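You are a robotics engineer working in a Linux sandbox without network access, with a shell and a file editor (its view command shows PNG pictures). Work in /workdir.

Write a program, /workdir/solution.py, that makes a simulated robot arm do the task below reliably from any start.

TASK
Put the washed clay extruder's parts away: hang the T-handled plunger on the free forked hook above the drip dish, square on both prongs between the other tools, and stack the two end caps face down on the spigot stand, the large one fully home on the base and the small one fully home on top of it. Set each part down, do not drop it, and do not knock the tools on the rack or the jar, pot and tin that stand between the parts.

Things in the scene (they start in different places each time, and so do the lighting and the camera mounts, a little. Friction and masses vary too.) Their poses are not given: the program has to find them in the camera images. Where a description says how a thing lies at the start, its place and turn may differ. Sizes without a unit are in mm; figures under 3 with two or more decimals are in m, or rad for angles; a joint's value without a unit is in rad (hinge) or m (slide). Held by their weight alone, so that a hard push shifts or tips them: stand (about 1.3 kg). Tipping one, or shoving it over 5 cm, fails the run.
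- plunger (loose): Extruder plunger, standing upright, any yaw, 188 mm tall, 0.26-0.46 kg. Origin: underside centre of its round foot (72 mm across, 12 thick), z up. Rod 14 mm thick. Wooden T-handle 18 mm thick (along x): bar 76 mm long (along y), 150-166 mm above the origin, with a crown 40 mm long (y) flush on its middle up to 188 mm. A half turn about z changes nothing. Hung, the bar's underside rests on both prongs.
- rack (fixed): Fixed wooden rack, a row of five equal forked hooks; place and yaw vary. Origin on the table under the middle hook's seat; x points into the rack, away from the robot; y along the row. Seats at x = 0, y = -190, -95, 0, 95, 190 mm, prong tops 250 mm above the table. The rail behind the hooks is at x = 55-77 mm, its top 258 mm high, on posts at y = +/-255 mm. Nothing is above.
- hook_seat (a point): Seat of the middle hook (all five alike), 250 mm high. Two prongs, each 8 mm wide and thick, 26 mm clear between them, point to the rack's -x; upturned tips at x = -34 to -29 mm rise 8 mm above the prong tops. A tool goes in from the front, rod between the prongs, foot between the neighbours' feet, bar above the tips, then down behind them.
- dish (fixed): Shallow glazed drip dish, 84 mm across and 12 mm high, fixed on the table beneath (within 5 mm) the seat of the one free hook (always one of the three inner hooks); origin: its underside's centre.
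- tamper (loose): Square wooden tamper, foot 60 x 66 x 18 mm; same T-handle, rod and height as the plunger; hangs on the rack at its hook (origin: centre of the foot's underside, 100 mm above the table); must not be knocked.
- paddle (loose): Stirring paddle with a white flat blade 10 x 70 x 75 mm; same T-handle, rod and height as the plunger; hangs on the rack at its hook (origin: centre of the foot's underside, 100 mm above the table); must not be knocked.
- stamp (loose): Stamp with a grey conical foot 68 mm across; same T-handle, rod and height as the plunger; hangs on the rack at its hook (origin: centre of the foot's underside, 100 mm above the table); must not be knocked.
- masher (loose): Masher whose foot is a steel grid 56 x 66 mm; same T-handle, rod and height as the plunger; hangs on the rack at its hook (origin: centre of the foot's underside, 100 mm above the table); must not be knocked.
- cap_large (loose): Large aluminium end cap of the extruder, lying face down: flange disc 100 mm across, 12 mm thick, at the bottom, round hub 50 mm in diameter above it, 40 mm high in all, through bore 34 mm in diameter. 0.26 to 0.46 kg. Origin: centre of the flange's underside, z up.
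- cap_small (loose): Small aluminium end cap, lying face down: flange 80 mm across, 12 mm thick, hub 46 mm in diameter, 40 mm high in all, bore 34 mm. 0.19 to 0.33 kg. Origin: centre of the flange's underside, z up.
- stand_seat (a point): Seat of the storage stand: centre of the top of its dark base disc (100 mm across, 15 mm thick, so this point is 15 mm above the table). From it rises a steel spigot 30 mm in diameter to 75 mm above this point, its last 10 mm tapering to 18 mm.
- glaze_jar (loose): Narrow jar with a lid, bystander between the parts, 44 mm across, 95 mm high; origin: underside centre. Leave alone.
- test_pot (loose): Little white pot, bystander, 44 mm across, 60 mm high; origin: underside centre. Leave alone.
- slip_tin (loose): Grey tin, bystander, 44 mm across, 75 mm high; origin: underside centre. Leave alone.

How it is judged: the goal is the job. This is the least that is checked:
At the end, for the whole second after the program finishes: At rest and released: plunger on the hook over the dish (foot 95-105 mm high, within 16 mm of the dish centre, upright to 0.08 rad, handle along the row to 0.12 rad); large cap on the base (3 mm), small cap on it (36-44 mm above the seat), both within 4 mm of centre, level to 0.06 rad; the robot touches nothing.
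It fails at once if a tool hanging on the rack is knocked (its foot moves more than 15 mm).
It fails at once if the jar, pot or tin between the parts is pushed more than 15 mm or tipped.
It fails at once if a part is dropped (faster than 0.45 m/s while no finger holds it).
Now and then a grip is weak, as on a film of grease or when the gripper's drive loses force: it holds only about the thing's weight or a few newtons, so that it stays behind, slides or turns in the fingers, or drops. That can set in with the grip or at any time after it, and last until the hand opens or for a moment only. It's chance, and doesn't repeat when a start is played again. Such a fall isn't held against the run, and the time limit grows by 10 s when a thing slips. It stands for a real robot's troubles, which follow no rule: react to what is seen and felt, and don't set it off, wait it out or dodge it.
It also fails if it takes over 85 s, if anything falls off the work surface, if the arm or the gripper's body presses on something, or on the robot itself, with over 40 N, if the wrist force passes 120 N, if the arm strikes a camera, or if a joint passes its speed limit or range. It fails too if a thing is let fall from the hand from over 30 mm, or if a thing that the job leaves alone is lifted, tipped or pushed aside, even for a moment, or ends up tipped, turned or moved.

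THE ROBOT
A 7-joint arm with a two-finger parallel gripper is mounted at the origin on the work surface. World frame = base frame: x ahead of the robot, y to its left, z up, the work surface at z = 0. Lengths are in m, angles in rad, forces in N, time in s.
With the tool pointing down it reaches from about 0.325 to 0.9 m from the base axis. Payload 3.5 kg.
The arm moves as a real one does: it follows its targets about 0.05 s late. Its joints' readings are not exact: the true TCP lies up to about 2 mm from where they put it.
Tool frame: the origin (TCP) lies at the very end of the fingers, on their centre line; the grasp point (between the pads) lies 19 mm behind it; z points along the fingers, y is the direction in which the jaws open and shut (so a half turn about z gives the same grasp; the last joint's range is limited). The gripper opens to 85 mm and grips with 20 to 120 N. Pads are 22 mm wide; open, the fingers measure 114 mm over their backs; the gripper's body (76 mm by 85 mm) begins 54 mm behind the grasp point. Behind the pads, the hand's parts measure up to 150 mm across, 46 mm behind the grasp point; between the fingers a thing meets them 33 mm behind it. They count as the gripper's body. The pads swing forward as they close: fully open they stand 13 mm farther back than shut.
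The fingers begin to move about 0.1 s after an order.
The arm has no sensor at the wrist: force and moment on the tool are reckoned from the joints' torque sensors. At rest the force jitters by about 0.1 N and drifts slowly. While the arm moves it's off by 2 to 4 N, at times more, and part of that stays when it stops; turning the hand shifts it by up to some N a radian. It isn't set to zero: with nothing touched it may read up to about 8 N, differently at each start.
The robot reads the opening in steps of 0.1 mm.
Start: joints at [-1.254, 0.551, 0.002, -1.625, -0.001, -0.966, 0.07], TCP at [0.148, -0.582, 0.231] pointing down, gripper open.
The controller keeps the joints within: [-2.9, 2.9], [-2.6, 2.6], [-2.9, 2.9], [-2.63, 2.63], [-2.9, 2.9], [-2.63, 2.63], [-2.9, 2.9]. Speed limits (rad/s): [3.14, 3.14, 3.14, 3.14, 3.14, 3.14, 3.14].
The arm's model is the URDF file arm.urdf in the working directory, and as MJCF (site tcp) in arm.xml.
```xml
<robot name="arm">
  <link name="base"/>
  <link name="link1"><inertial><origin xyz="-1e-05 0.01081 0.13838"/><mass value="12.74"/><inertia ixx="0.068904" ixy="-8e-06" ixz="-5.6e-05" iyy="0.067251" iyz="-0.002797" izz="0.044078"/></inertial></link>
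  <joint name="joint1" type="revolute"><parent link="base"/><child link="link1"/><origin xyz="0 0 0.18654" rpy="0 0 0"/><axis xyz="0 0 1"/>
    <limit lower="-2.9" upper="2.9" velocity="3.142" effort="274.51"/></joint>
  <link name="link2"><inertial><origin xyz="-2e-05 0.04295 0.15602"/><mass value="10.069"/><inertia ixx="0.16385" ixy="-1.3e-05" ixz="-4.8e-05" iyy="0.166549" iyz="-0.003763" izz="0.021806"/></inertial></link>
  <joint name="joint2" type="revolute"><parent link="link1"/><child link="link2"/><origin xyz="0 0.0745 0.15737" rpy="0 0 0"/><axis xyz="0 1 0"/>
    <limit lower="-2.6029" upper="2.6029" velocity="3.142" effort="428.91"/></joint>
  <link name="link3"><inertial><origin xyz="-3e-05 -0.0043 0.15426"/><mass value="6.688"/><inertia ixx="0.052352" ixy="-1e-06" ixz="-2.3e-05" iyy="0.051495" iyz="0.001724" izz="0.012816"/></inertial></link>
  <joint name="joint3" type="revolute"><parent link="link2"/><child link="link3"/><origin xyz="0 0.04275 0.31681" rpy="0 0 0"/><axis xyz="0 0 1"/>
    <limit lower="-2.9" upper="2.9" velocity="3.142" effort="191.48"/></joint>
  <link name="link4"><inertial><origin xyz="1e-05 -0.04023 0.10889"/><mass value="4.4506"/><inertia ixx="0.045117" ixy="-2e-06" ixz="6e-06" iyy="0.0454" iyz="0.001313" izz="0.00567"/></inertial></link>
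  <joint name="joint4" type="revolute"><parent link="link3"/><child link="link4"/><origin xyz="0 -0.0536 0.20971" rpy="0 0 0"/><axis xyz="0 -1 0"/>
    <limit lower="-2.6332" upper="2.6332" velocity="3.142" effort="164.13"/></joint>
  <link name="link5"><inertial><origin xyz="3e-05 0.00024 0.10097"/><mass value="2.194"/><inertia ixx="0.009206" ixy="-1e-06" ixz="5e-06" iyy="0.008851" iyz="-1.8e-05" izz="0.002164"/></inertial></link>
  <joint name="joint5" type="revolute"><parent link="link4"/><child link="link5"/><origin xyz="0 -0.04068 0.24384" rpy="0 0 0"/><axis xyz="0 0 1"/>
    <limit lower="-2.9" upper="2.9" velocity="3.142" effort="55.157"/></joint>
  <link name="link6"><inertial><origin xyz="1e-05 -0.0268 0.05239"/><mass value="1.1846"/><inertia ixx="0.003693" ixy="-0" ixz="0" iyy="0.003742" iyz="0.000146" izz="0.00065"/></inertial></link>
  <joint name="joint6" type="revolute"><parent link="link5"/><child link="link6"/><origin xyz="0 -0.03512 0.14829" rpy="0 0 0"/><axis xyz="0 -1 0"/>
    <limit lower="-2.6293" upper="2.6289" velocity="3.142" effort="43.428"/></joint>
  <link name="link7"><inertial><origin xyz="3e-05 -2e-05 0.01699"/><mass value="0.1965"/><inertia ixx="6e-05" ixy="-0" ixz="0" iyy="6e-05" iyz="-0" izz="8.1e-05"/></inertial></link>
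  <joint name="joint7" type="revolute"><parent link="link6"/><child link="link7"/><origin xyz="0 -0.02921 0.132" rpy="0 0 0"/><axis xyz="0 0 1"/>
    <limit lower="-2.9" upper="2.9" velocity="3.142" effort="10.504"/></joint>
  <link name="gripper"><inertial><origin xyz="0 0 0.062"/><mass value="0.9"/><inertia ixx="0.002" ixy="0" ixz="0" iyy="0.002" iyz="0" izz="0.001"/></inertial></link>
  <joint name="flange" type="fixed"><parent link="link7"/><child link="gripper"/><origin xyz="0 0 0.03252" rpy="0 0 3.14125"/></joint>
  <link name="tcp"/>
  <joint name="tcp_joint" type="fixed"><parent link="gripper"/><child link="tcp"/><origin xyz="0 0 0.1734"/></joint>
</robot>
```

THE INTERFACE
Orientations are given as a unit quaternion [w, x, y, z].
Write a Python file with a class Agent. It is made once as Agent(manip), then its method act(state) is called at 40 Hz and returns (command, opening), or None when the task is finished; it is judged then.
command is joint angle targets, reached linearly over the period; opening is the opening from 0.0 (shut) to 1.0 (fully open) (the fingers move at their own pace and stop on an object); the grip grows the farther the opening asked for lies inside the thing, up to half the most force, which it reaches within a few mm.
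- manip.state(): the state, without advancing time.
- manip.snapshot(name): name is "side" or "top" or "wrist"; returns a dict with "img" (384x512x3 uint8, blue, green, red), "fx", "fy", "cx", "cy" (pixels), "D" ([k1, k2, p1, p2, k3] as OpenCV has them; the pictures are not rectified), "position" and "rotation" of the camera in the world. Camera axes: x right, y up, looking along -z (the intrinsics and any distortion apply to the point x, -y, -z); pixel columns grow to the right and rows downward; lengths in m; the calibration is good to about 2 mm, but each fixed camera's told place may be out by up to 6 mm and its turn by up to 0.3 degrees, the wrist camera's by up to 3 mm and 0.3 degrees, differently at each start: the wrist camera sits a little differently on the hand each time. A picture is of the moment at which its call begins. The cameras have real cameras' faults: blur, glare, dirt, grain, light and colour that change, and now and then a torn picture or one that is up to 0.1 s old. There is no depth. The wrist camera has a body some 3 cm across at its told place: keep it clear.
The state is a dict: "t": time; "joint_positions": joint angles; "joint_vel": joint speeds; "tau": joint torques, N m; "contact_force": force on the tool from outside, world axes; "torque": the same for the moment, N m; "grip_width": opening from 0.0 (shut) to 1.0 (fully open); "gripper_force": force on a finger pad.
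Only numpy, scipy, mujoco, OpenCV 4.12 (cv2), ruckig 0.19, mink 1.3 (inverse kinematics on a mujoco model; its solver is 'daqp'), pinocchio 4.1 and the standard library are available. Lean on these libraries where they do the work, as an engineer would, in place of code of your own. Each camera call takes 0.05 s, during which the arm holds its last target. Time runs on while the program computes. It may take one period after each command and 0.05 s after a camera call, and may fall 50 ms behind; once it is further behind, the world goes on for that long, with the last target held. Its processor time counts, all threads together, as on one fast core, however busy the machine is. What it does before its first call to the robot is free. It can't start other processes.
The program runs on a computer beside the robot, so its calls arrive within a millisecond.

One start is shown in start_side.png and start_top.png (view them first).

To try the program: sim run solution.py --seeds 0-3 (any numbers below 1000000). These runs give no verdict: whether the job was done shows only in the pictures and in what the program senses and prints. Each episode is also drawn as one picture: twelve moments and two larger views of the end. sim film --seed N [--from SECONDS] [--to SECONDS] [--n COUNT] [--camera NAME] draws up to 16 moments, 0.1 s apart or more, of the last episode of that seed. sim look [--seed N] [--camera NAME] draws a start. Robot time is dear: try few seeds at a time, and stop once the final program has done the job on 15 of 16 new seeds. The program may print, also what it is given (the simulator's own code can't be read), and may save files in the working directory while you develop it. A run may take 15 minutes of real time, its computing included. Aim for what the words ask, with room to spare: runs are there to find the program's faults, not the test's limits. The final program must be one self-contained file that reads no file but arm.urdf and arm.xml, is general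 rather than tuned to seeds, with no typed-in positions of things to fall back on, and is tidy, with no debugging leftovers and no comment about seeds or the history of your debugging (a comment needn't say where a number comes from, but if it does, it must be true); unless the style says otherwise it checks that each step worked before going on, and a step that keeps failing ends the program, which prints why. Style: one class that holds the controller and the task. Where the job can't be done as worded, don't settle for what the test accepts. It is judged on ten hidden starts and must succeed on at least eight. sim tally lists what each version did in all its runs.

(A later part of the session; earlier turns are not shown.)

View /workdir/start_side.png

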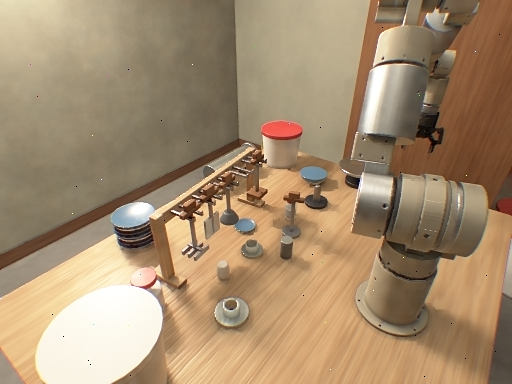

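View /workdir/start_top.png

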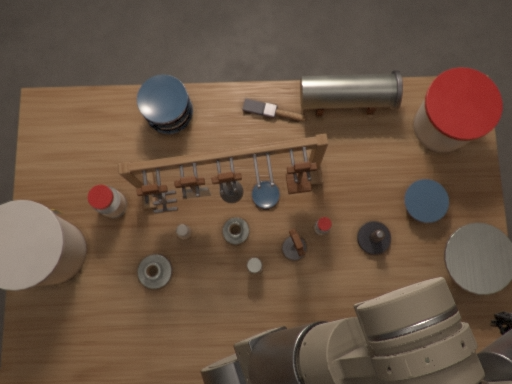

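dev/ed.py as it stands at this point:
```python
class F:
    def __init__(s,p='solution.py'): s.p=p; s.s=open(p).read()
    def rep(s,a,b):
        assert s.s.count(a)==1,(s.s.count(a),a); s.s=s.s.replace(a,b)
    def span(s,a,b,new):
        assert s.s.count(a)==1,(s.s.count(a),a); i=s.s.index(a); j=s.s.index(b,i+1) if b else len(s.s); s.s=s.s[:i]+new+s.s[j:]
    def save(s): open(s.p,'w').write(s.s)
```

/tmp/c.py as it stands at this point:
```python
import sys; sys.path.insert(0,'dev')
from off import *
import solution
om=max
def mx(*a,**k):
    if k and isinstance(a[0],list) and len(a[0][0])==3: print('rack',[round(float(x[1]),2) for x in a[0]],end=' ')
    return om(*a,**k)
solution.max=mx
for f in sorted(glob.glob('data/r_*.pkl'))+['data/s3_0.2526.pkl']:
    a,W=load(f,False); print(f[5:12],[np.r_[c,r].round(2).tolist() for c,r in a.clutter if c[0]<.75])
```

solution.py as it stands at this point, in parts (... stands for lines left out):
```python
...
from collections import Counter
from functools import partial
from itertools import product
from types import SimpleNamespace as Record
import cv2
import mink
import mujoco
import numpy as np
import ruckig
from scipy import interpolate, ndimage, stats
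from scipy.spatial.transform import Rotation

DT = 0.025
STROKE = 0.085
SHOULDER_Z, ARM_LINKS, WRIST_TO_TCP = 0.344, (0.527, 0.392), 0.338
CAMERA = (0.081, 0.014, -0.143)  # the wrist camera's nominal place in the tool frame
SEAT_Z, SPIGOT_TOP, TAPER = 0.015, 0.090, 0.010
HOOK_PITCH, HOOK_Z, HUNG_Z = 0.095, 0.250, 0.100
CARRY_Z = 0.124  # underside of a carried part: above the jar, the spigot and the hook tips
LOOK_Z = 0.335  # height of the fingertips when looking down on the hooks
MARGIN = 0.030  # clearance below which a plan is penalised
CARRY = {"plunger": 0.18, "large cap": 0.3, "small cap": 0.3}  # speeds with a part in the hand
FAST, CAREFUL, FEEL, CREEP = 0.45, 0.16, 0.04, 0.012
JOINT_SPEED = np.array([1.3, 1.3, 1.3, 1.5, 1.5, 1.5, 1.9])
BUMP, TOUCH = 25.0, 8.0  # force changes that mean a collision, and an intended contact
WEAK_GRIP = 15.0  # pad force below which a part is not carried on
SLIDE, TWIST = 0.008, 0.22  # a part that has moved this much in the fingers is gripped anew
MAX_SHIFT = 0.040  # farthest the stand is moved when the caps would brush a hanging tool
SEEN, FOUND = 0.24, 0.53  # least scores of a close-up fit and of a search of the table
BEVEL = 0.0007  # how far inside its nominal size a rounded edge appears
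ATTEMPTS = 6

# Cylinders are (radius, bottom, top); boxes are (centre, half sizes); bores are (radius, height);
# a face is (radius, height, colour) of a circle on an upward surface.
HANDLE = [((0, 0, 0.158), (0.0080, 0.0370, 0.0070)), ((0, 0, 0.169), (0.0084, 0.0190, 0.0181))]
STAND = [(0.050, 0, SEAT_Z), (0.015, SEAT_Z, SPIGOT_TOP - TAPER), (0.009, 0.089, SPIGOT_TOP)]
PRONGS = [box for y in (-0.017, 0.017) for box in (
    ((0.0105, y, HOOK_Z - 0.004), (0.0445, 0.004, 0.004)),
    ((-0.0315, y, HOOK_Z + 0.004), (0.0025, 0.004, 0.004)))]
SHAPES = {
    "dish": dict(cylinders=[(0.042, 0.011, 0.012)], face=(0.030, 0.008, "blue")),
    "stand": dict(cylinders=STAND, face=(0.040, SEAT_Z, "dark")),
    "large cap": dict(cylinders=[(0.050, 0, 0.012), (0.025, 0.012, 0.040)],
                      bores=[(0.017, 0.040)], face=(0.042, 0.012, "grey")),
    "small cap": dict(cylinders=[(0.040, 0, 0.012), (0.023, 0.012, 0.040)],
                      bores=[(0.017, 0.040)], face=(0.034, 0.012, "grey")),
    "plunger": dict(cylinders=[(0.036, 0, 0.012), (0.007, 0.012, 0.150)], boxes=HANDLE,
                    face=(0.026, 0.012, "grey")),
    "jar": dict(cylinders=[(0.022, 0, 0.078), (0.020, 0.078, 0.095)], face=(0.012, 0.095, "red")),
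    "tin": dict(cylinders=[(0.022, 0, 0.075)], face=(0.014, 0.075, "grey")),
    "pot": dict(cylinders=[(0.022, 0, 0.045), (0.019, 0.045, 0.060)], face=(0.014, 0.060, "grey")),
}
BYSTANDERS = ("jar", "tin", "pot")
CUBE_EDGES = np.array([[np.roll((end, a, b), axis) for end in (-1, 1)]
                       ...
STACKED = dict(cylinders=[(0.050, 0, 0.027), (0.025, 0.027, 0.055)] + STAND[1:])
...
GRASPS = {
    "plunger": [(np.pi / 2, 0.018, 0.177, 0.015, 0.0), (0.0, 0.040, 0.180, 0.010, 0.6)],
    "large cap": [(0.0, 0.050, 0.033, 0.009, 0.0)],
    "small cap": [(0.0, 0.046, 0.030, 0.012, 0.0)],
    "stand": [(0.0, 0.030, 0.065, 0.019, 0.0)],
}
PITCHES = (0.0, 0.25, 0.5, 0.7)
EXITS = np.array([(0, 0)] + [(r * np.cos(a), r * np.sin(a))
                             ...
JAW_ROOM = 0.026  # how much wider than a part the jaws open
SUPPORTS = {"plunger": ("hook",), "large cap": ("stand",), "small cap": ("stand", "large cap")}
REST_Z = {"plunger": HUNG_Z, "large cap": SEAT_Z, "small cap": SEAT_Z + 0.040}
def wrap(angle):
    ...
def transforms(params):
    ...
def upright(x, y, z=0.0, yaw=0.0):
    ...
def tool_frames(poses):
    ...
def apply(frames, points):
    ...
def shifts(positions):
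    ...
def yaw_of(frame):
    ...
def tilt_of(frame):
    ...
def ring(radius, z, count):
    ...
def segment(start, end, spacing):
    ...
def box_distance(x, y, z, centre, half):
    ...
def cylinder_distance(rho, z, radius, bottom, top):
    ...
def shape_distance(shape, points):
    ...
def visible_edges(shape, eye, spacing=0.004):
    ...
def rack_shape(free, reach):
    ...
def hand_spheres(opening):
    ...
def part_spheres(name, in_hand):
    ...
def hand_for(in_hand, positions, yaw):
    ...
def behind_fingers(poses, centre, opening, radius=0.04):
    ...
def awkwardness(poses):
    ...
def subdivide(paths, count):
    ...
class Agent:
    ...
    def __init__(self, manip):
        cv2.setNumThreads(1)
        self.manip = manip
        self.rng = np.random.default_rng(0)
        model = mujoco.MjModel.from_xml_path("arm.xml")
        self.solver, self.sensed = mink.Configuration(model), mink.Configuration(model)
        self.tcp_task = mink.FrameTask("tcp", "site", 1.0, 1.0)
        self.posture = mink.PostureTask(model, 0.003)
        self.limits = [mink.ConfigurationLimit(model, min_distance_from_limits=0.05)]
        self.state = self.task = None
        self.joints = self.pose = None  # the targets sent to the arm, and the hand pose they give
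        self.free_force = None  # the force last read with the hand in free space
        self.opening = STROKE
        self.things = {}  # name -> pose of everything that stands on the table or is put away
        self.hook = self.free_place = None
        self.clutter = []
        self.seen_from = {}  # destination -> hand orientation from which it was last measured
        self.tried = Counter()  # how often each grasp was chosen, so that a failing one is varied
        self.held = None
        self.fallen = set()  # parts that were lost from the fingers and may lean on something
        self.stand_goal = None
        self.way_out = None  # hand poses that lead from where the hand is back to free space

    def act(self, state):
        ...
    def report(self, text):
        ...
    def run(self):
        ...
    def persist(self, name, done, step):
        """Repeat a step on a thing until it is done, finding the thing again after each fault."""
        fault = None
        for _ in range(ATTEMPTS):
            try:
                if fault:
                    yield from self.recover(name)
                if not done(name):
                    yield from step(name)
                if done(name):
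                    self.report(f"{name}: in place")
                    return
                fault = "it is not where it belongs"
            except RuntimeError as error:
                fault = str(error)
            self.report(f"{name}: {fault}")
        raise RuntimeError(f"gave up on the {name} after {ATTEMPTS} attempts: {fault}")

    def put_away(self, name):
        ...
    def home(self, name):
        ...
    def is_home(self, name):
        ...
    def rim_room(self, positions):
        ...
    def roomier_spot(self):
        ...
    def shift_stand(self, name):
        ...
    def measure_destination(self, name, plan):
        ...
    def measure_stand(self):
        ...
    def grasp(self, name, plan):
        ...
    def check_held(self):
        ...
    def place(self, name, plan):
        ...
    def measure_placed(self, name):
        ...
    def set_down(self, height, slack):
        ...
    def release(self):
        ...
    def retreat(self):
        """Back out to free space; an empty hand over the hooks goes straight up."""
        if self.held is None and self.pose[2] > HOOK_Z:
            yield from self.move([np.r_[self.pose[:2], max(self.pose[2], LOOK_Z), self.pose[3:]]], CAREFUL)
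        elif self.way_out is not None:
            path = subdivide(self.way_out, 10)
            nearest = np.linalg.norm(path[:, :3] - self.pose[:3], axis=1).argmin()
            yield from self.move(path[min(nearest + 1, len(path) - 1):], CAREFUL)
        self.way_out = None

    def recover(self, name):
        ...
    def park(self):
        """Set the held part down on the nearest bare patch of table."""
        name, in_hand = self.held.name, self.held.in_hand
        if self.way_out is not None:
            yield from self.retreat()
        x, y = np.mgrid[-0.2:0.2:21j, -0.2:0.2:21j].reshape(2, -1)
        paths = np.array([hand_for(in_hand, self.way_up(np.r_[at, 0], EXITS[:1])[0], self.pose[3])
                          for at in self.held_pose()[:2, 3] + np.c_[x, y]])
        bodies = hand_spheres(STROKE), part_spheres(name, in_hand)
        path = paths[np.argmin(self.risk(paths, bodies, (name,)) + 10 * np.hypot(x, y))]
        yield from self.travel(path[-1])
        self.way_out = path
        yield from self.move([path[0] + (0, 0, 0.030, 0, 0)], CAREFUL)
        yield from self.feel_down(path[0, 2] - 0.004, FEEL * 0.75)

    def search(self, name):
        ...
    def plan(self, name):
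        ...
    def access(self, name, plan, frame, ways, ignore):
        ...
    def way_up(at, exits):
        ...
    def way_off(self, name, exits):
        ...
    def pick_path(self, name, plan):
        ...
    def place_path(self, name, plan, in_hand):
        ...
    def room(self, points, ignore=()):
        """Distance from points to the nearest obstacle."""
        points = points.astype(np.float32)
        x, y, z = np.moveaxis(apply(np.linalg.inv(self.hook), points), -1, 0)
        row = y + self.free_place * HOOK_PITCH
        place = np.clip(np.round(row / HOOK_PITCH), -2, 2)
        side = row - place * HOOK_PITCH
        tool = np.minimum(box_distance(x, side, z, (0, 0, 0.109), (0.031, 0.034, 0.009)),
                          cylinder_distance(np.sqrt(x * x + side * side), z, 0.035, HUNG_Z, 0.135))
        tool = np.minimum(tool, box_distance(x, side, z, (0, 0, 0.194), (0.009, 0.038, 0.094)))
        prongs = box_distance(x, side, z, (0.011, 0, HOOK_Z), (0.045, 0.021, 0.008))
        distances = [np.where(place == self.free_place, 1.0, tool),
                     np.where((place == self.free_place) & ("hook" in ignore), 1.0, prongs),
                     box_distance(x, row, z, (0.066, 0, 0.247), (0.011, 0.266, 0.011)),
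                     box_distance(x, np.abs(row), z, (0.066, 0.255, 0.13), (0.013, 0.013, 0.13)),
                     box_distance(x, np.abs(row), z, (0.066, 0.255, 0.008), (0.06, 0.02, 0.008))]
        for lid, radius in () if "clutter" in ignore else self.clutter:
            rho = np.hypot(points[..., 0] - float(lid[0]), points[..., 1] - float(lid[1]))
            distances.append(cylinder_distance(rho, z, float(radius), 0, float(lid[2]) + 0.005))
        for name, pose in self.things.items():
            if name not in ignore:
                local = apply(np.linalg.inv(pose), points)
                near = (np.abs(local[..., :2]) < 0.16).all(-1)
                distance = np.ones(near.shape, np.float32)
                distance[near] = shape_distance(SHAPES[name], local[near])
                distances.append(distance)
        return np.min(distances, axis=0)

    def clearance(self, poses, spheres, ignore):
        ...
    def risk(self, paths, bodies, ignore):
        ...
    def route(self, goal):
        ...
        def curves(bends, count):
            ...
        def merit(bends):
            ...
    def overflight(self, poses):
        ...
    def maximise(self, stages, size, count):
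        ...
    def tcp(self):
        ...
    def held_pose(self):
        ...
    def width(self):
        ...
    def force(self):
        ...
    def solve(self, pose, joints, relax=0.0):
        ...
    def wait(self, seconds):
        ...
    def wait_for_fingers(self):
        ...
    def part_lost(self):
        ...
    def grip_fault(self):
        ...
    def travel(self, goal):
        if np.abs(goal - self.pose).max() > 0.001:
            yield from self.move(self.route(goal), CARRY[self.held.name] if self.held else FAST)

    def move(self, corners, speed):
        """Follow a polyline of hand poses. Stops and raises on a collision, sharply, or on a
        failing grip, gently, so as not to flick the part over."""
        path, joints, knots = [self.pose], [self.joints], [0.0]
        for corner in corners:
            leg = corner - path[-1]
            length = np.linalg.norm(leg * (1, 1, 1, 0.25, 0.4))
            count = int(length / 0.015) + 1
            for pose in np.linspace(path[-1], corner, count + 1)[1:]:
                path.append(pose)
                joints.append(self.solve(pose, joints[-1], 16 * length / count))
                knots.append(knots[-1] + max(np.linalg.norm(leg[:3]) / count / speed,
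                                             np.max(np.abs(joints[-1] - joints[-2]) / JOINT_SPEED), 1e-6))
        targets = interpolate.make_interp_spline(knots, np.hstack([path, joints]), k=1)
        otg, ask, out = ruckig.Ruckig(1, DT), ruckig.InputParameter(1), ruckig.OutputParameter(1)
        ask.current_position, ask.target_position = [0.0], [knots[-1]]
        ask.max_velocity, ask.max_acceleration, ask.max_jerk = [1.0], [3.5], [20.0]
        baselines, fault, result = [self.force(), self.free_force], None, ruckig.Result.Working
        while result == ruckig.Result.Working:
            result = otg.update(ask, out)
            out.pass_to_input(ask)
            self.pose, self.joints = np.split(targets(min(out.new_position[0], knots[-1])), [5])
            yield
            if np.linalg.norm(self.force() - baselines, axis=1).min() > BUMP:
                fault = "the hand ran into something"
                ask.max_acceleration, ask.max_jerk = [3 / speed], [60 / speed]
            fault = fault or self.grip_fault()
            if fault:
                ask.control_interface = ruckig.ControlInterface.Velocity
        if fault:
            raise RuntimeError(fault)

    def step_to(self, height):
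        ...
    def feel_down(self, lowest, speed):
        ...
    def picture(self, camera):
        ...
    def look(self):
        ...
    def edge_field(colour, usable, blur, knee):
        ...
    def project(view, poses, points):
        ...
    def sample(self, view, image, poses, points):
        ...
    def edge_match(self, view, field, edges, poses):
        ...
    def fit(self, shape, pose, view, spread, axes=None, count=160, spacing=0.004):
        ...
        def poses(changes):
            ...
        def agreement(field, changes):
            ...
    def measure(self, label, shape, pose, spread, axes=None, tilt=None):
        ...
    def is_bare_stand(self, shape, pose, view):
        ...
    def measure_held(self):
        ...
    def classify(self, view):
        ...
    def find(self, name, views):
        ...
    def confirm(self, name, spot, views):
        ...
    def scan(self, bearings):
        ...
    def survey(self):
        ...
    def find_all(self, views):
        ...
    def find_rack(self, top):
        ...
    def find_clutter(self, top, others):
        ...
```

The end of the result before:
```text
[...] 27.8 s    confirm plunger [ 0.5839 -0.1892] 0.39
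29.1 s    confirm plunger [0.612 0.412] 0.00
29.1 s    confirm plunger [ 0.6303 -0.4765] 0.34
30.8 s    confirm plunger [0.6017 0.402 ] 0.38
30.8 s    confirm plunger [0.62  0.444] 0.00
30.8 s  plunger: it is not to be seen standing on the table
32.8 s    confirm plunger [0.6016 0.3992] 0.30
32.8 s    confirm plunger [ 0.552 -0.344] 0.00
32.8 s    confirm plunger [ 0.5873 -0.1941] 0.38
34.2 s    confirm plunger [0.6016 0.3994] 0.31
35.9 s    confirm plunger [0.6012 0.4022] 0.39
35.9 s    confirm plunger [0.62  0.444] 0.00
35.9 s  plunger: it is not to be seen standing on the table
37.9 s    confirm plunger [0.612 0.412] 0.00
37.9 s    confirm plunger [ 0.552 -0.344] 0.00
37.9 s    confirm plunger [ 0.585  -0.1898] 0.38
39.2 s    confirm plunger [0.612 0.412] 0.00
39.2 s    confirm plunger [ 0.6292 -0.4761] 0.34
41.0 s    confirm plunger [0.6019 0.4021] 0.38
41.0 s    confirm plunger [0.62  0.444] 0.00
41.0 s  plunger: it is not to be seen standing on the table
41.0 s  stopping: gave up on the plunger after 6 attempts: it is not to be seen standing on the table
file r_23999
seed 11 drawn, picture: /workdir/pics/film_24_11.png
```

```bash
cd /workdir; sim film --seed 11 --from 14.3 --to 15.5 --n 12 --camera wrist; python3 -c "
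import cv2,numpy as np
cv2.imwrite('/tmp/m.png',np.vstack([cv2.imread('pics/part_6_11.png'),cv2.imread('pics/film_24_11.png')[675:],cv2.imread('pics/film_23_10.png')[675:]]))"
```

View /tmp/m.png

```text
picture: /workdir/pics/part_6_11.png
```

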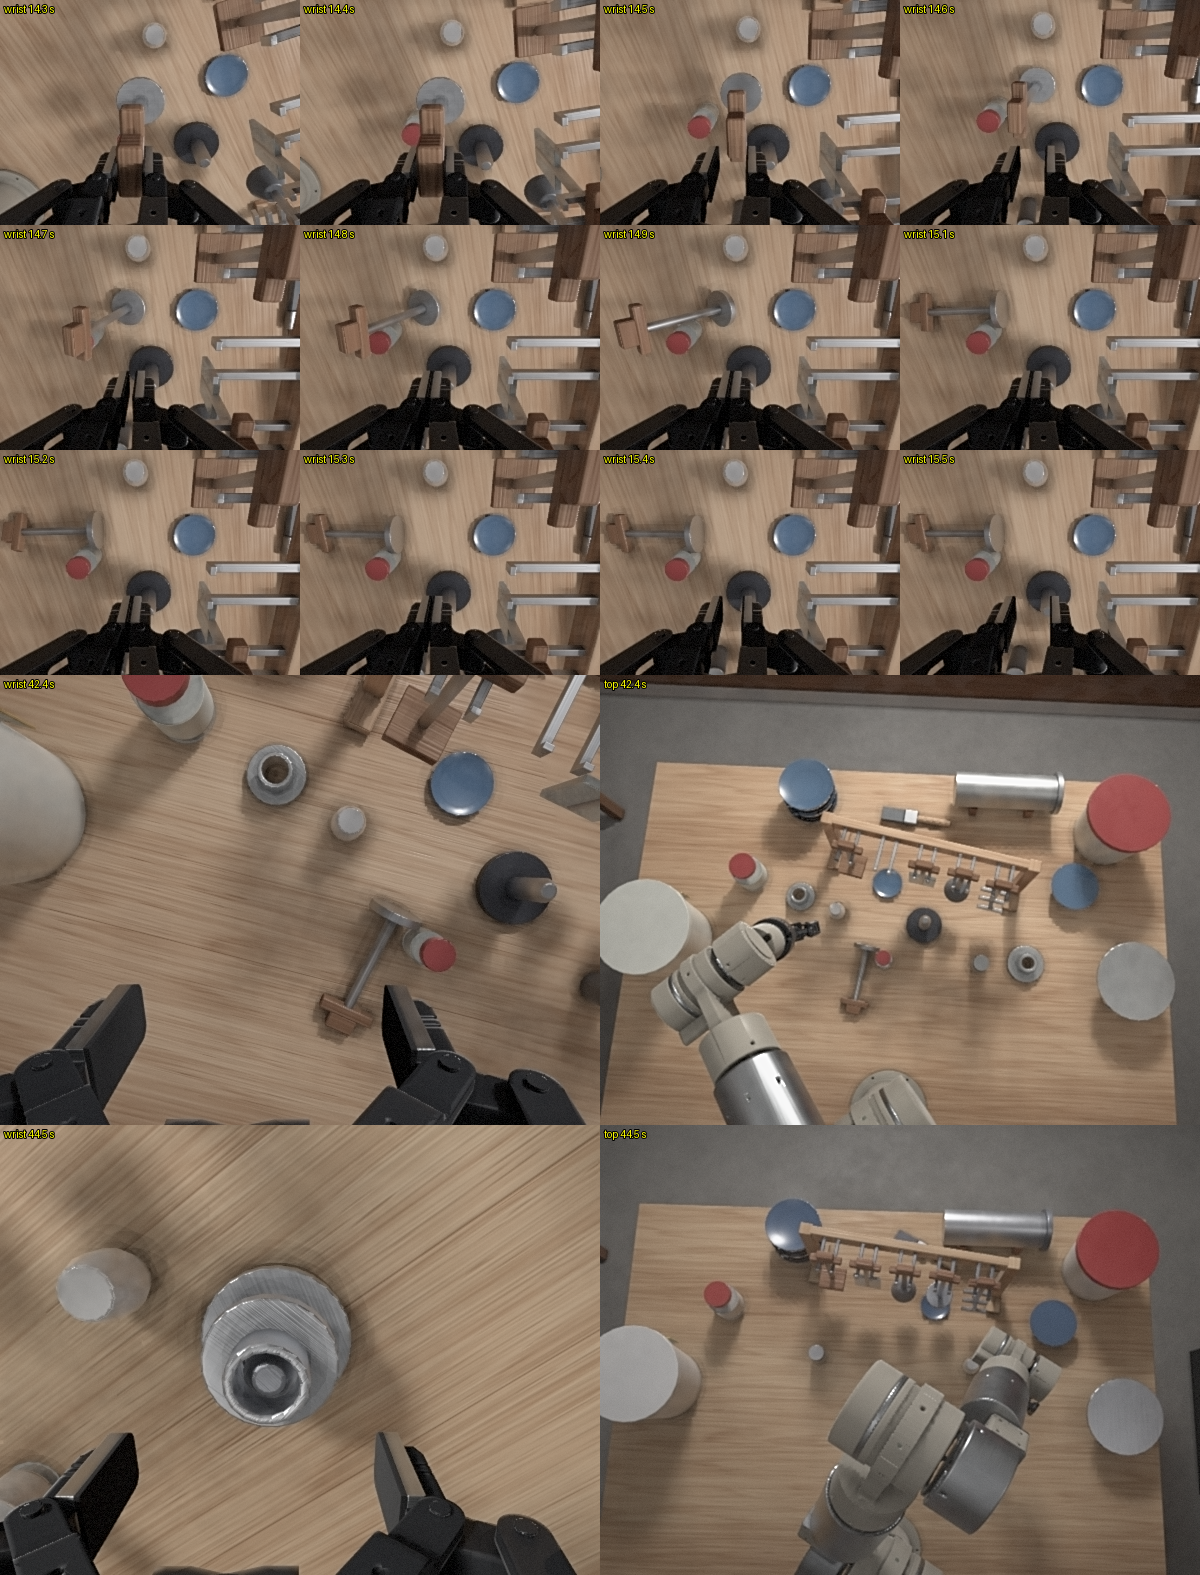

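```bash
cd /workdir; export OMP_NUM_THREADS=1; python3 - <<'E'
import sys; sys.path.insert(0,'dev')
from ed import F
f=F()
f.rep("CARRY = {\"plunger\": 0.18, \"large cap\": 0.3, \"small cap\": 0.3}  # speeds with a part in the hand\nFAST, CAREFUL, FEEL, CREEP = 0.45, 0.16, 0.04, 0.012","FAST, CARRY, CAREFUL, FEEL, CREEP = 0.45, 0.25, 0.16, 0.04, 0.012  # speeds of the hand")
f.rep("CARRY[self.held.name] if","CARRY if")
f.rep('''Stops and raises on a collision, sharply, or on a
        failing grip, gently, so as not to flick the part over."""''','''Stops and raises on a collision, sharply, or on a
        failing grip, gently."""''')
f.rep('''        if self.way_out is not None:
            yield from self.retreat()
        x, y = np.mgrid[-0.2''','''        height = self.held_pose()[2, 3]
        if height < 0.02:
            yield from self.feel_down(self.pose[2] - height - 0.004, CREEP)
            return
        if self.way_out is not None:
            yield from self.retreat()
        x, y = np.mgrid[-0.2''')
f.rep('''                    self.report(f"{name}: in place")
''','''                    error = np.hypot(*(self.things[name][:3, 3] - self.home(name))[:2])
                    self.report(f"{name}: in place, seen {error * 1000:.1f} mm from its mark")
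''')
f.rep("SEAT_Z, SPIGOT_TOP, TAPER = 0.015, 0.090, 0.010","SEAT_Z, TAPER_Z, SPIGOT_TOP = 0.015, 0.080, 0.090")
f.rep("SPIGOT_TOP - TAPER)","TAPER_Z)")
f.save()
E
grep -n 'TAPER\b' solution.py; awk 'length>105{print FILENAME":"FNR": "length}' solution.py; sed -n '/- vision/,$p' solution.py; sed -n '100,260p' solution.py
```

```text
solution.py:237: 106
solution.py:412: 109
solution.py:480: 107
solution.py:582: 107
solution.py:583: 108
solution.py:675: 110
solution.py:731: 110
solution.py:779: 106
solution.py:830: 107
solution.py:1025: 109
solution.py:1027: 107
solution.py:1029: 108
    # ---------------------------------------------------------------- vision

    def picture(self, camera):
        """A rectified picture: its colours as logarithms, its edges, and which pixels are usable."""
        shot = self.manip.snapshot(camera)
        matrix = np.array([[shot["fx"], 0, shot["cx"]], [0, shot["fy"], shot["cy"]], [0, 0, 1]])
        axes = Rotation.from_quat(shot["rotation"], scalar_first=True).as_matrix() * (1, -1, -1)
        eye = np.array(shot["position"])
        projection = matrix @ axes.T @ np.c_[np.eye(3), -eye]
        image = cv2.undistort(cv2.cvtColor(shot["img"], cv2.COLOR_BGR2BGRA), matrix, np.asarray(shot["D"]))
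        usable = cv2.erode(image[..., 3] // 255, np.ones((7, 7)), borderValue=0)
        if camera == "wrist":
            for x, y, z, radius in hand_spheres(self.width())[:16]:
                u, v, depth = (projection @ self.tcp() @ (x, y, z, 1)).tolist()
                cv2.circle(usable, (round(u / depth), round(v / depth)),
                           round(radius * shot["fx"] / depth), 0, -1)
        usable = usable.astype(np.float32)
        blue, green, red = (np.log(image[..., k] + np.float32(15)) for k in range(3))
        colour = cv2.merge([(blue + green + red) / 3, blue - red, green - red])
        return Record(eye=eye, projection=projection, colour=colour, usable=usable,
                      coarse=self.edge_field(colour, usable, 1.8, 0.07),
                      fine=self.edge_field(colour, usable, 0.8, 0.2))

    def look(self):
        """A wrist picture, taken once the arm has stood still for longer than a picture can lag."""
        yield from self.wait(0.3)
        self.free_force = self.force()
        return self.picture("wrist")

    @staticmethod
    def edge_field(colour, usable, blur, knee):
        """Per pixel, the colour gradient's doubled angle as a vector that saturates at `knee`."""
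        smooth = cv2.GaussianBlur(colour, (0, 0), blur)
        gx, gy = cv2.Sobel(smooth, -1, 1, 0, scale=1 / 8), cv2.Sobel(smooth, -1, 0, 1, scale=1 / 8)
        xx, yy, xy = (cv2.transform(g, np.array([[1.0, 3.0, 3.0]])) for g in (gx * gx, gy * gy, gx * gy))
        scale = usable / (xx + yy + knee ** 2)
        return cv2.merge([(xx - yy) * scale, 2 * xy * scale, usable])

    @staticmethod
    def project(view, poses, points):
        """Pixel columns and rows of the points, for each pose."""
        u, v, depth = np.moveaxis(apply(view.projection @ poses, points.astype(np.float32)), -1, 0)
        depth = np.maximum(depth, 1e-3)
        return u / depth, v / depth

    def sample(self, view, image, poses, points):
        """For each pose, the mean of an image over the points."""
        return cv2.remap(image, *self.project(view, poses, points), cv2.INTER_LINEAR).mean(1)

    def edge_match(self, view, field, edges, poses):
        """For each pose, the edges' mean agreement with the picture and the share of them in it."""
        u, v = self.project(view, poses, edges[:, :3])
        du, dv = self.project(view, poses, edges[:, :3] + 0.001 * edges[:, 3:])
        du, dv = du - u, dv - v
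        cosine, sine, usable = cv2.split(cv2.remap(field, u, v, cv2.INTER_LINEAR))
        match = (cosine * (dv * dv - du * du) - 2 * sine * du * dv) / (du * du + dv * dv + 1e-9)
        return match.mean(1), usable.mean(1)

    def fit(self, shape, pose, view, spread, axes=None, count=160, spacing=0.004):
        """The pose near `pose` that best explains a picture, and its score.
        `spread` is the uncertainty along and about `axes`, as for transforms()."""
        axes = upright(*pose[:3, 3]) if axes is None else axes
        local = np.linalg.inv(axes) @ pose
        edges = visible_edges(shape, apply(np.linalg.inv(pose), view.eye), spacing)

        def poses(changes):
            return axes @ transforms(changes * spread) @ local

        def agreement(field, changes):
            match, seen = self.edge_match(view, field, edges, poses(changes))
            return match / np.maximum(seen, 0.5)

        stages = [partial(agreement, field) for field in [view.coarse] * 3 + [view.fine] * 5]
        best, score = self.maximise(stages, 6, count)
        return poses(best), score

    def measure(self, label, shape, pose, spread, axes=None, tilt=None):
        """A thing's pose from a new wrist picture. A `tilt` about the y and x axes is tried as
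        well, and believed only if it explains the picture clearly better."""
        for _ in range(3):
            view = yield from self.look()
            found, score = self.fit(shape, pose, view, spread, axes)
            if tilt:
                tilted, better = self.fit(shape, pose, view, spread[:4] + tilt, axes, count=400)
                if better > score + 0.06:
                    found, score = tilted, better
            if score > SEEN and not self.is_bare_stand(shape, found, view):
                return found
        raise RuntimeError(f"the {label} is not seen where it should be")

    def is_bare_stand(self, shape, pose, view):
        """Whether what was taken for the large cap is the stand's base, which differs in colour only."""
        face = ring(*shape["face"][:2], 24)[:, :3] if shape is SHAPES["large cap"] else None
        return face is not None and self.sample(
            view, self.classify(view).material["dark"], pose[None], face)[0] > 0.5

    def measure_held(self):
        """Measure how the part sits in the fingers, where it can slide, and turn about the jaw axis."""
        held = self.held
        yield from self.wait(0.1)
        pose = yield from self.measure(held.name, SHAPES[held.name], self.held_pose(),
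                                       (0.003, 0.002, 0.004, 0, 0, 0), self.tcp(), (0.12, 0))
        held.in_hand = np.linalg.inv(self.tcp()) @ pose

    def classify(self, view):
        """Add to a view how much each pixel looks like each material, judged against the table."""
        x, y = np.mgrid[0.25:0.75:0.02, -0.5:0.5:0.02].reshape(2, -1)
        u, v = self.project(view, np.eye(4)[None], np.c_[x, y, 0 * x])
        colour = cv2.GaussianBlur(view.colour, (0, 0), 1.0)
        inside = cv2.remap(view.usable, u, v, cv2.INTER_NEAREST) > 0
        table = np.median(cv2.remap(colour, u, v, cv2.INTER_NEAREST)[inside], axis=0)
        light, cool, green = cv2.split(colour - table)
        plain = np.clip((cool - 0.12) / 0.2, 0, 1) * view.usable
        blue, dark = np.clip((cool - 0.75) / 0.4, 0, 1), np.clip((-light - 0.3) / 0.7, 0, 1)
        view.material = dict(blue=plain * (0.3 + 0.7 * blue * (1 - dark / 2)), dark=plain * dark,
                             grey=plain * (1 - blue / 2) * (1 - dark / 2),
                             red=np.clip((-green - 0.08) / 0.3, 0, 1) * view.usable)
        return view

    def find(self, name, views):
        """The best place on the table for a thing, away from the others, and its score."""
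        shape, (radius, height, material) = SHAPES[name], SHAPES[name]["face"]
        x, y = np.mgrid[0.24:0.75:0.004, -0.5:0.5:0.004]
        spots = np.c_[x.ravel(), y.ravel(), np.zeros(x.size)]
        free = np.ones(len(spots), bool)
        for other in self.things.keys() - {name}:
            if self.things[other][2, 3] < 0.05:
                free &= np.hypot(*(spots - self.things[other][:3, 3]).T[:2]) > 0.045
        poses, face = shifts(spots), ring(radius, height, 6)[:, :3]
        colours = np.array([self.sample(v, v.material[material], poses, face) for v in views])
        keep = np.flatnonzero(free & (colours.max(0) > 0.3))
        if not len(keep):
            return None, 0.0
        rims = np.vstack([ring(r, top, 20 if r > 0.015 else 8) for r, _, top in shape["cylinders"]])
        match, seen = np.sum([self.edge_match(v, v.coarse, rims, poses[keep]) for v in views], axis=0)
        scores = np.zeros(x.shape)
        scores.flat[keep] = (match + 0.5 * colours[:, keep].sum(0)) / (seen + 0.3)
        peaks = np.flatnonzero((scores == ndimage.maximum_filter(scores, 9))
                               & (scores >= 0.75 * scores.max()))
        peaks = peaks[np.argsort(-scores.flat[peaks])[:3]]
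        return max((self.confirm(name, spots[i], views) for i in peaks), key=lambda found: found[1])

    def confirm(self, name, spot, views):
        """Fit a thing near `spot` in each view that shows it; returns the mean pose and a score."""
        shape, (radius, height, material) = SHAPES[name], SHAPES[name]["face"]
        pose, spread = upright(*spot), (0.003, 0.003, 0, 0, 0, 0)
        face = ring(radius, height, 16)[:, :3]
        views = [v for v in views if self.sample(v, v.usable, pose[None], face)[0] > 0.7]
        if not views:
            return pose, 0.0
        if name == "plunger":
            turns = transforms([(*spot, yaw, 0, 0) for yaw in np.linspace(0, np.pi, 36)])
            handle = visible_edges(dict(boxes=HANDLE), np.array([0, 0, 1.0]))
            match = sum(self.edge_match(v, v.coarse, handle, turns)[0] for v in views)
            pose, spread = turns[match.argmax()], (0.003, 0.003, 0, 0.1, 0, 0)
        fits = [self.fit(shape, pose, view, spread, count=40) for view in views]
        weights = np.array([max(score, 0.01) ** 2 for _, score in fits])
        mean = np.average([p for p, _ in fits], axis=0, weights=weights)
        score = sum(s + 0.5 * self.sample(v, v.material[material], p[None], face)[0]
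                    for v, (p, s) in zip(views, fits))
        return upright(*mean[:3, 3], yaw_of(mean)), score / (len(views) + 0.2)

    def scan(self, bearings):
        """Wrist pictures of the table from above everything on it."""
        views = []
        for bearing in bearings:
            pose = np.array([0.45 * np.cos(bearing), 0.45 * np.sin(bearing), 0.42, bearing / 2, 0.25])
            if self.hook is None:
                yield from self.move([pose], FAST)
            else:
                yield from self.travel(pose)
            views.append(self.classify((yield from self.look())))
        return views

    def survey(self):
        fixed = [self.classify(self.picture(camera)) for camera in ("top", "side")]
        yield from self.move([np.r_[self.pose[:2], 0.36, self.pose[3:]]], FAST)
        views = yield from self.scan((-0.6, 0.0, 0.6))
        if self.find_all(views):
            views += yield from self.scan((0.8, 0.3, -0.3, -0.8))
            if missing := self.find_all(views):
                raise RuntimeError(f"the {missing} is not to be seen")
        self.find_rack(fixed[0])
        self.find_clutter(fixed[0], fixed[1:] + views)

    def find_all(self, views):
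        """Place every thing, the most distinctive first. Returns the name of one that is not found."""
        self.things = {}
        for name in SHAPES:
            pose, score = self.find(name, views)
            if score < FOUND:
                return name
            self.things[name] = pose
        return None

    def find_rack(self, top):
        """Which hook is over the dish, and the rack's heading, from the top camera."""
        dish, _ = self.fit(SHAPES["dish"], self.things["dish"], top, (0.007, 0.007, 0, 0, 0, 0))
        fits = []
        for free in (-1, 0, 1):
            shape = rack_shape(free, 4)
            edges = visible_edges(shape, top.eye - dish[:3, 3], 0.02)
            turns = transforms([(*dish[:3, 3], yaw, 0, 0) for yaw in np.linspace(-0.7, 0.7, 71)])
            start = turns[self.edge_match(top, top.fine, edges, turns)[0].argmax()]
            pose, score = self.fit(shape, start, top, (0.004, 0.004, 0, 0.02, 0, 0), count=40, spacing=0.012)
            along, hook, side = np.meshgrid((0.02, 0.03, 0.04), np.arange(-2, 3) - free, (-1, 1))
            for offset, sign in ((0.017, 1), (0.0, -0.5), (0.036, -0.5)):  # steel prongs, gaps beside them
                points = np.stack([along, hook * HOOK_PITCH + side * offset, 0 * along + HOOK_Z], -1)
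                score += sign * self.sample(top, top.material["grey"], pose[None], points.reshape(-1, 3))[0]
            fits.append((pose, score, free))
        pose, _, self.free_place = max(fits, key=lambda found: found[1])
        self.hook = upright(*self.things["dish"][:3, 3], yaw_of(pose))

    def find_clutter(self, top, others):
        """The round tubs and wheels that stand about, as upright cylinders: their lids are circles
        in the top picture, and the other pictures give the height."""
        shrink = 3
        field = cv2.resize(top.coarse, None, fx=1 / shrink, fy=1 / shrink, interpolation=cv2.INTER_AREA)
        radii, responses = np.arange(3.5, 17, 0.6), []
        for radius in radii:
            size = int(radius) + 1
            y, x = np.mgrid[-size:size + 1, -size:size + 1]
            kernel = np.maximum(1 - np.abs(np.hypot(x, y) - radius), 0) * np.exp(2j * np.arctan2(y, x))
            kernel /= np.abs(kernel).sum()
            responses.append(sum(cv2.filter2D(field[..., k], -1, part, borderType=cv2.BORDER_CONSTANT)
                                 for k, part in enumerate((kernel.real, kernel.imag))))
        best, which = np.max(responses, axis=0), np.argmax(responses, axis=0)
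        edginesses = [np.hypot(v.fine[..., 0], v.fine[..., 1]) for v in others]
        for row, column in np.argwhere((best == ndimage.maximum_filter(best, 9)) & (best > 0.3)):
            radius = radii[which[row, column]]
            pixels = np.array([(column, row, 1), (column + radius, row, 1)])
            pixels[:, :2] = shrink * (pixels[:, :2] + 0.5) - 0.5
            ray, side = np.linalg.solve(top.projection[:, :3], pixels.T).T
            depths = (np.arange(0.01, 0.30, 0.005) - top.eye[2]) / ray[2]
            centres, sizes = top.eye + np.outer(depths, ray), depths * np.linalg.norm(side - ray)
            poses, rim = shifts(centres), ring(0.1, 0, 40)
            poses[:, :3, :3] *= sizes[:, None, None] / 0.1
            lid = np.vstack([0.3 * rim[:, :3], 0.6 * rim[:, :3]])
            foreign = sum(self.sample(top, m, poses[:1], lid)[0] for m in top.material.values())
            if foreign < 0.6 or self.room(centres, ("clutter",)).min() < 0.004:
                continue  # bare table, or something already known
            match, seen = np.sum([self.edge_match(v, v.coarse, rim, poses) for v in others], axis=0)
            for view, edginess in zip(others, edginesses):
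                match -= 0.5 * self.sample(view, edginess, poses, lid)
                for colour in ("red", "blue"):
                    match += 0.5 * np.minimum(*(self.sample(v, v.material[colour], poses, lid)
                                                for v in (top, view)))
            scores = match / (seen + 0.3)
            if best[row, column] > 0.6 and scores.max() < 0.4:
                chosen = np.searchsorted(centres[:, 2], (0.10, 0.18))  # a clear lid of unknown height
            else:
                chosen = [scores.argmax()] if scores.max() > 0.18 else []
            self.clutter += [(centres[k], sizes[k] + 0.010) for k in chosen]
    return transforms([x, y, z, yaw, 0, 0])


def tool_frames(poses):
    poses = np.asarray(poses)
    roll = np.full(poses.shape[:-1] + (1,), np.pi)
    return transforms(np.concatenate([poses * [1, 1, 1, 1, -1], roll], -1))


def apply(frames, points):
    """Every point (..., 3) moved by one frame, or points (n, 3) moved by each of many frames."""
    frames = frames[..., :3, :].astype(points.dtype)
    moved = frames[..., :3].reshape(-1, 3) @ points.reshape(-1, 3).T + frames[..., 3].reshape(-1, 1)
    return np.moveaxis(moved.reshape(frames.shape[:-1] + points.shape[:-1]), frames.ndim - 2, -1)


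def shifts(positions):
    """Matrices for rows of (x, y, z)."""
    out = np.tile(np.eye(4), (len(positions), 1, 1))
    out[:, :3, 3] = positions
    return out


def yaw_of(frame):
    return np.arctan2(frame[1, 0], frame[0, 0])


def tilt_of(frame):
    return np.arccos(np.clip(frame[2, 2], -1, 1))


def ring(radius, z, count):
    """Points and tangents of a level circle."""
    a = np.arange(count) * 2 * np.pi / count
    return np.c_[radius * np.cos(a), radius * np.sin(a), np.full(count, z),
                 -np.sin(a), np.cos(a), np.zeros(count)]


def segment(start, end, spacing):
    """Points and tangents of a straight edge."""
    along = np.subtract(end, start)
    length = np.sqrt(along @ along)
    count = max(1, round(length / spacing))
    out = np.empty((count, 6))
    out[:, :3], out[:, 3:] = start + np.outer((np.arange(count) + 0.5) / count, along), along / length
    return out


def box_distance(x, y, z, centre, half):
    dx, dy, dz = (np.abs(v - float(c)) - float(h) for v, c, h in zip((x, y, z), centre, half))
    outside = np.sqrt(np.maximum(dx, 0) ** 2 + np.maximum(dy, 0) ** 2 + np.maximum(dz, 0) ** 2)
    return outside + np.minimum(np.maximum(np.maximum(dx, dy), dz), 0)


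def cylinder_distance(rho, z, radius, bottom, top):
    dr, dz = rho - radius, np.maximum(bottom - z, z - top)
    outside = np.sqrt(np.maximum(dr, 0) ** 2 + np.maximum(dz, 0) ** 2)
    return outside + np.minimum(np.maximum(dr, dz), 0)


def shape_distance(shape, points):
    """Signed distance from points, given in the shape's frame, to the shape."""
    x, y, z = np.moveaxis(points, -1, 0)
    rho = np.sqrt(x * x + y * y)
    return np.min([cylinder_distance(rho, z, *c) for c in shape.get("cylinders", ())]
                  + [box_distance(x, y, z, *b) for b in shape.get("boxes", ())], axis=0)


def visible_edges(shape, eye, spacing=0.004):
    """Points and tangents of the shape's edges and outlines that can be seen from `eye`."""
    shape = dict(shape, cylinders=[(r - BEVEL, *span) for r, *span in shape.get("cylinders", ())])
    edges = [ring(r + BEVEL, z, round(2 * np.pi * r / spacing)) for r, z in shape.get("bores", ())]
    for r, bottom, top in shape["cylinders"]:
        edges.append(ring(r, top, round(2 * np.pi * r / spacing)))
        if top - bottom > 0.005:
            edges.append(ring(r, bottom, round(np.pi * r / spacing)))
        if top - bottom > 0.05 and np.hypot(*eye[:2]) > r:
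            for side in (-1, 1):
                a = np.arctan2(eye[1], eye[0]) + side * np.arccos(r / np.hypot(*eye[:2]))
                x, y = r * np.cos(a), r * np.sin(a)
                edges.append(segment((x, y, bottom), (x, y, top), 2 * spacing))
    for centre, half in shape.get("boxes", ()):
        edges += [segment(*ends, spacing) for ends in centre + CUBE_EDGES * half]
    edges = np.vstack(edges)
    rays = eye - edges[:, :3]
    rays /= np.linalg.norm(rays, axis=1, keepdims=True)
    along = edges[:, None, :3] + rays[:, None] * np.geomspace(0.001, 0.2, 20)[:, None]
    return edges[shape_distance(shape, along.astype(np.float32)).min(1) > -0.0002]


def rack_shape(free, reach):
    """The hooks within `reach` places of the free one, with their tools' handles and the rail,
    in the free hook's frame; `free` is its place in the row, -1, 0 or 1."""
    boxes = [((0.066, -free * HOOK_PITCH, 0.247), (0.011, 0.266, 0.011))] if reach > 1 else []
    for k in range(max(-2 - free, -reach), min(2 - free, reach) + 1):
        boxes += [(np.add(c, (0, k * HOOK_PITCH, 0)), h) for c, h in PRONGS]
        if k and reach > 1:
            boxes += [(np.add(c, (0, k * HOOK_PITCH, HUNG_Z)), h) for c, h in HANDLE]
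    return dict(boxes=boxes)


def hand_spheres(opening):
    """Rows of (x, y, z, radius) that cover fingers, body, wrist and camera, in the tool frame."""
    y, knuckle = opening / 2, 0.049 + 0.012 * opening / STROKE
    half = [(0, y + 0.004, -0.014, 0.011), (0, y + 0.006, -0.032, 0.012),
            (0, y + 0.016, -0.050, 0.015), (0, knuckle, -0.068, 0.016),
            (0, knuckle - 0.004, -0.090, 0.016), (0, 0.030, -0.075, 0.020),
            (0.018, 0.022, -0.093, 0.021), (-0.018, 0.022, -0.093, 0.021)]
    axis = [(0, 0, z, 0.043) for z in (-0.120, -0.145, -0.170)]
    axis += [(0, 0, z, 0.050) for z in (-0.210, -0.245, -0.280)] + [(0, 0, -0.340, 0.085)]
    camera = [(*CAMERA, 0.024), (0.055, 0.010, -0.150, 0.016)]
    return np.vstack([half, np.multiply(half, (1, -1, 1, 1)), axis, camera])


def part_spheres(name, in_hand):
    """Spheres that cover the rim, and the handle if any, of a part, in the tool frame."""
    rim = ring(SHAPES[name]["cylinders"][0][0] - 0.006, 0.006, 16)[:, :3]
    spheres = np.c_[rim, np.full(len(rim), 0.007)]
    if name == "plunger":
        spheres = np.vstack([spheres, (0, 0.030, 0.158, 0.010), (0, -0.030, 0.158, 0.010)])
    return np.c_[apply(in_hand, spheres[:, :3]), spheres[:, 3]]


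def hand_for(in_hand, positions, yaw):
    """The hand poses that put a held part upright at `positions`."""
    pitch = np.arctan2(in_hand[0, 2], -in_hand[2, 2])
    offset = tool_frames([0, 0, 0, yaw, pitch])[:3, :3] @ in_hand[:3, 3]
    positions = np.asarray(positions)
    return np.concatenate([positions - offset,
                           np.broadcast_to([yaw, pitch], positions.shape[:-1] + (2,))], -1)


def behind_fingers(poses, centre, opening, radius=0.04):
    """Roughly what share of a round thing the fingers hide from the wrist camera."""
    ray = apply(np.linalg.inv(tool_frames(poses)), centre) - CAMERA
    scale = -CAMERA[2] / ray[..., 2]
    x, y, size = CAMERA[0] + scale * ray[..., 0], CAMERA[1] + scale * ray[..., 1], 2 * scale * radius
    return np.clip(0.5 + (0.014 - x) / size, 0, 1) * np.clip(0.5 + (np.abs(y) - opening / 2) / size, 0, 1)


def awkwardness(poses):
    """Cost of hand poses that are too near the base, twist the last joint too far, or straighten
    shoulder and wrist at once, which is singular. The arm is taken to be planar here."""
    x, y, z = np.moveaxis(apply(tool_frames(poses), np.array([0, 0, -WRIST_TO_TCP])), -1, 0)
    out, up = np.hypot(x, y), z - SHOULDER_Z
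    span, slope = np.hypot(out, up), np.arctan2(out, up)
    upper, fore = (np.arccos(np.clip((a * a + span * span - b * b) / (2 * a * span), -1, 1))
                   for a, b in (ARM_LINKS, ARM_LINKS[::-1]))
    heading = poses[..., 3] - np.arctan2(y, x)
    bend = np.hypot(slope - upper, np.pi - poses[..., 4] * np.cos(heading) - slope - fore)
    inside = np.maximum(0.33 - np.hypot(poses[..., 0], poses[..., 1]), 0.315 - out)
    return (200 * np.maximum(inside, 0) + 100 * np.maximum(np.abs(heading) - 2.55, 0)
            + 30 * np.maximum(0.35 - bend, 0))


def subdivide(paths, count):
    """Polylines (..., corners, n) with each leg cut into `count` pieces."""
    knots = np.arange(paths.shape[-2])
    s = np.linspace(0, knots[-1], count * knots[-1] + 1)
    return np.maximum(1 - np.abs(s[:, None] - knots), 0) @ paths
```

```bash
cd /workdir; export OMP_NUM_THREADS=1; python3 - <<'E'
import sys; sys.path.insert(0,'dev')
from ed import F
f=F()
f.span('        face = ring(*shape["face"][:2], 24)','    def measure_held','''        if shape is not SHAPES["large cap"] or self.held:
            return False
        if np.hypot(*(pose - self.things["stand"])[:2, 3]) > 0.02:
            return False
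        face = ring(*shape["face"][:2], 24)[:, :3]
        return self.sample(view, self.classify(view).material["dark"], pose[None], face)[0] > 0.5

''')
f.rep("SLIDE, TWIST = 0.008","SLIDE, TWIST = 0.010")
f.span("    def find_clutter(","            ray, side = np.linalg",'''    @staticmethod
    def circles(view, shrink=3):
        """Yields (column, row, radius, strength) of the circles in a picture."""
        field = cv2.resize(view.coarse, None, fx=1 / shrink, fy=1 / shrink, interpolation=cv2.INTER_AREA)
        radii, responses = np.arange(3.5, 17, 0.6), []
        for radius in radii:
            size = int(radius) + 1
            y, x = np.mgrid[-size:size + 1, -size:size + 1]
            kernel = np.maximum(1 - np.abs(np.hypot(x, y) - radius), 0) * np.exp(2j * np.arctan2(y, x))
            kernel /= np.abs(kernel).sum()
            responses.append(sum(cv2.filter2D(field[..., k], -1, part, borderType=cv2.BORDER_CONSTANT)
                                 for k, part in enumerate((kernel.real, kernel.imag))))
        best, which = np.max(responses, axis=0), np.argmax(responses, axis=0)
        for row, column in np.argwhere((best == ndimage.maximum_filter(best, 9)) & (best > 0.3)):
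            yield (shrink * (column + 0.5) - 0.5, shrink * (row + 0.5) - 0.5,
                   shrink * radii[which[row, column]], best[row, column])

    def find_clutter(self, top, others):
        """The round tubs and wheels that stand about, as upright cylinders: their lids are circles
        in the top picture, and the other pictures give the height."""
        edginesses = [np.hypot(v.fine[..., 0], v.fine[..., 1]) for v in others]
        for column, row, radius, strength in self.circles(top):
            pixels = np.array([(column, row, 1), (column + radius, row, 1)])
''')
f.rep("if best[row, column] > 0.6 and","if strength > 0.6 and")
f.rep("for x, y, z, radius in hand_spheres(self.width())[:16]:","for x, y, z, radius in finger_spheres(self.width()):")
f.span("def hand_spheres(","def part_spheres",'''def finger_spheres(opening):
    """Rows of (x, y, z, radius) that cover the fingers and the palm, in the tool frame."""
    y, knuckle = opening / 2, 0.049 + 0.012 * opening / STROKE
    half = [(0, y + 0.004, -0.014, 0.011), (0, y + 0.006, -0.032, 0.012),
            (0, y + 0.016, -0.050, 0.015), (0, knuckle, -0.068, 0.016),
            (0, knuckle - 0.004, -0.090, 0.016), (0, 0.030, -0.075, 0.020),
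            (0.018, 0.022, -0.093, 0.021), (-0.018, 0.022, -0.093, 0.021)]
    return np.vstack([half, np.multiply(half, (1, -1, 1, 1))])


def hand_spheres(opening):
    """The same for the whole hand, with the wrist and its camera."""
    body = [(0, 0, z, 0.043) for z in (-0.120, -0.145, -0.170)]
    wrist = [(0, 0, z, 0.050) for z in (-0.210, -0.245, -0.280)] + [(0, 0, -WRIST_TO_TCP, 0.085)]
    camera = [(*CAMERA, 0.024), (0.055, 0.010, -0.150, 0.016)]
    return np.vstack([finger_spheres(opening), body, wrist, camera])


''')
f.rep('''        distances = [np.where(place == self.free_place, 1.0, tool),''','''        # A tool (a shape that covers all four kinds), prongs, rail, posts and the posts' feet.
        distances = [np.where(place == self.free_place, 1.0, tool),''')
f.rep("        self.hook = self.free_place = None\n        self.clutter = []\n","        self.hook = self.free_place = None  # frame on the table under the free hook; its place in the row\n        self.clutter = []  # (centre of the lid, radius) of other things that stand about\n")
f.save()
E
python3 /tmp/c.py | cut -c1-170 | head -4; python3 dev/mc.py 200 215; sim run solution.py --seeds 100-103
```

```text
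rack [0.84, 1.01, 0.81] r_22982 [[0.63, 0.52, 0.1, 0.05], [0.61, 0.48, 0.19, 0.04], [0.61, -0.49, 0.04, 0.07], [0.42, 0.61, 0.22, 0.12], [0.36, -0.61, 0.1, 0.11]]
rack [0.77, 0.94, 0.73] r_23303 [[0.58, 0.44, 0.13, 0.04], [0.53, -0.49, 0.05, 0.07], [0.42, 0.61, 0.22, 0.12], [0.36, -0.6, 0.08, 0.11], [0.19, -0.23, 0.16, 0.05], [0.08
rack [0.61, 0.75, 0.89] r_23408 [[0.57, 0.44, 0.13, 0.04], [0.65, -0.44, 0.04, 0.07], [0.42, 0.61, 0.22, 0.12], [0.35, -0.63, 0.07, 0.11]]
rack [0.7, 0.86, 0.69] r_23753 [[0.64, 0.43, 0.12, 0.04], [0.57, -0.47, 0.04, 0.07], [0.43, 0.61, 0.21, 0.12], [0.36, -0.62, 0.08, 0.11]]
over bystanders [0.006 0.375] time 44.04666666666523
seed 100: ran (48.98 s, 1.5 s of it while the program computed)
  peaks (forces smoothed over 0.04 s; joint_speed as a share of its limit): {'wrist_N': 12.98, 'joint_speed': 0.6}
  printed:
     20.8 s  plunger: in place, seen 0.6 mm from its mark
     34.9 s  large cap: in place, seen 0.7 mm from its mark
     47.6 s  small cap: in place, seen 0.7 mm from its mark
     47.6 s  all parts are put away
seed 101: ran (58.53 s, 1.41 s of it while the program computed)
  peaks (forces smoothed over 0.04 s; joint_speed as a share of its limit): {'wrist_N': 12.49, 'joint_speed': 0.6}
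  printed:
     19.4 s  plunger: in place, seen 0.9 mm from its mark
     25.2 s  large cap: the grip has gone slack
     43.9 s  large cap: in place, seen 0.5 mm from its mark
     57.2 s  small cap: in place, seen 0.3 mm from its mark
     57.2 s  all parts are put away
seed 102: ran (50.48 s, 1.45 s of it while the program computed)
  peaks (forces smoothed over 0.04 s; joint_speed as a share of its limit): {'wrist_N': 16.21, 'joint_speed': 0.6}
  printed:
     21.8 s  plunger: in place, seen 1.2 mm from its mark
     36.2 s  large cap: in place, seen 1.4 mm from its mark
     49.1 s  small cap: in place, seen 1.1 mm from its mark
     49.1 s  all parts are put away
seed 103: ran (57.28 s, 1.48 s of it while the program computed)
  peaks (forces smoothed over 0.04 s; joint_speed as a share of its limit): {'wrist_N': 12.09, 'joint_speed': 0.6}
  printed:
     19.1 s  plunger: in place, seen 1.4 mm from its mark
     35.9 s  large cap: in place, seen 0.4 mm from its mark
     40.0 s  small cap: the grip has gone slack
     55.9 s  small cap: in place, seen 0.2 mm from its mark
     55.9 s  all parts are put away
seed 100 drawn, picture: /workdir/pics/film_28_100.png
seed 101 drawn, picture: /workdir/pics/film_28_101.png
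seed 102 drawn, picture: /workdir/pics/film_28_102.png
seed 103 drawn, picture: /workdir/pics/film_28_103.png
4 run
```

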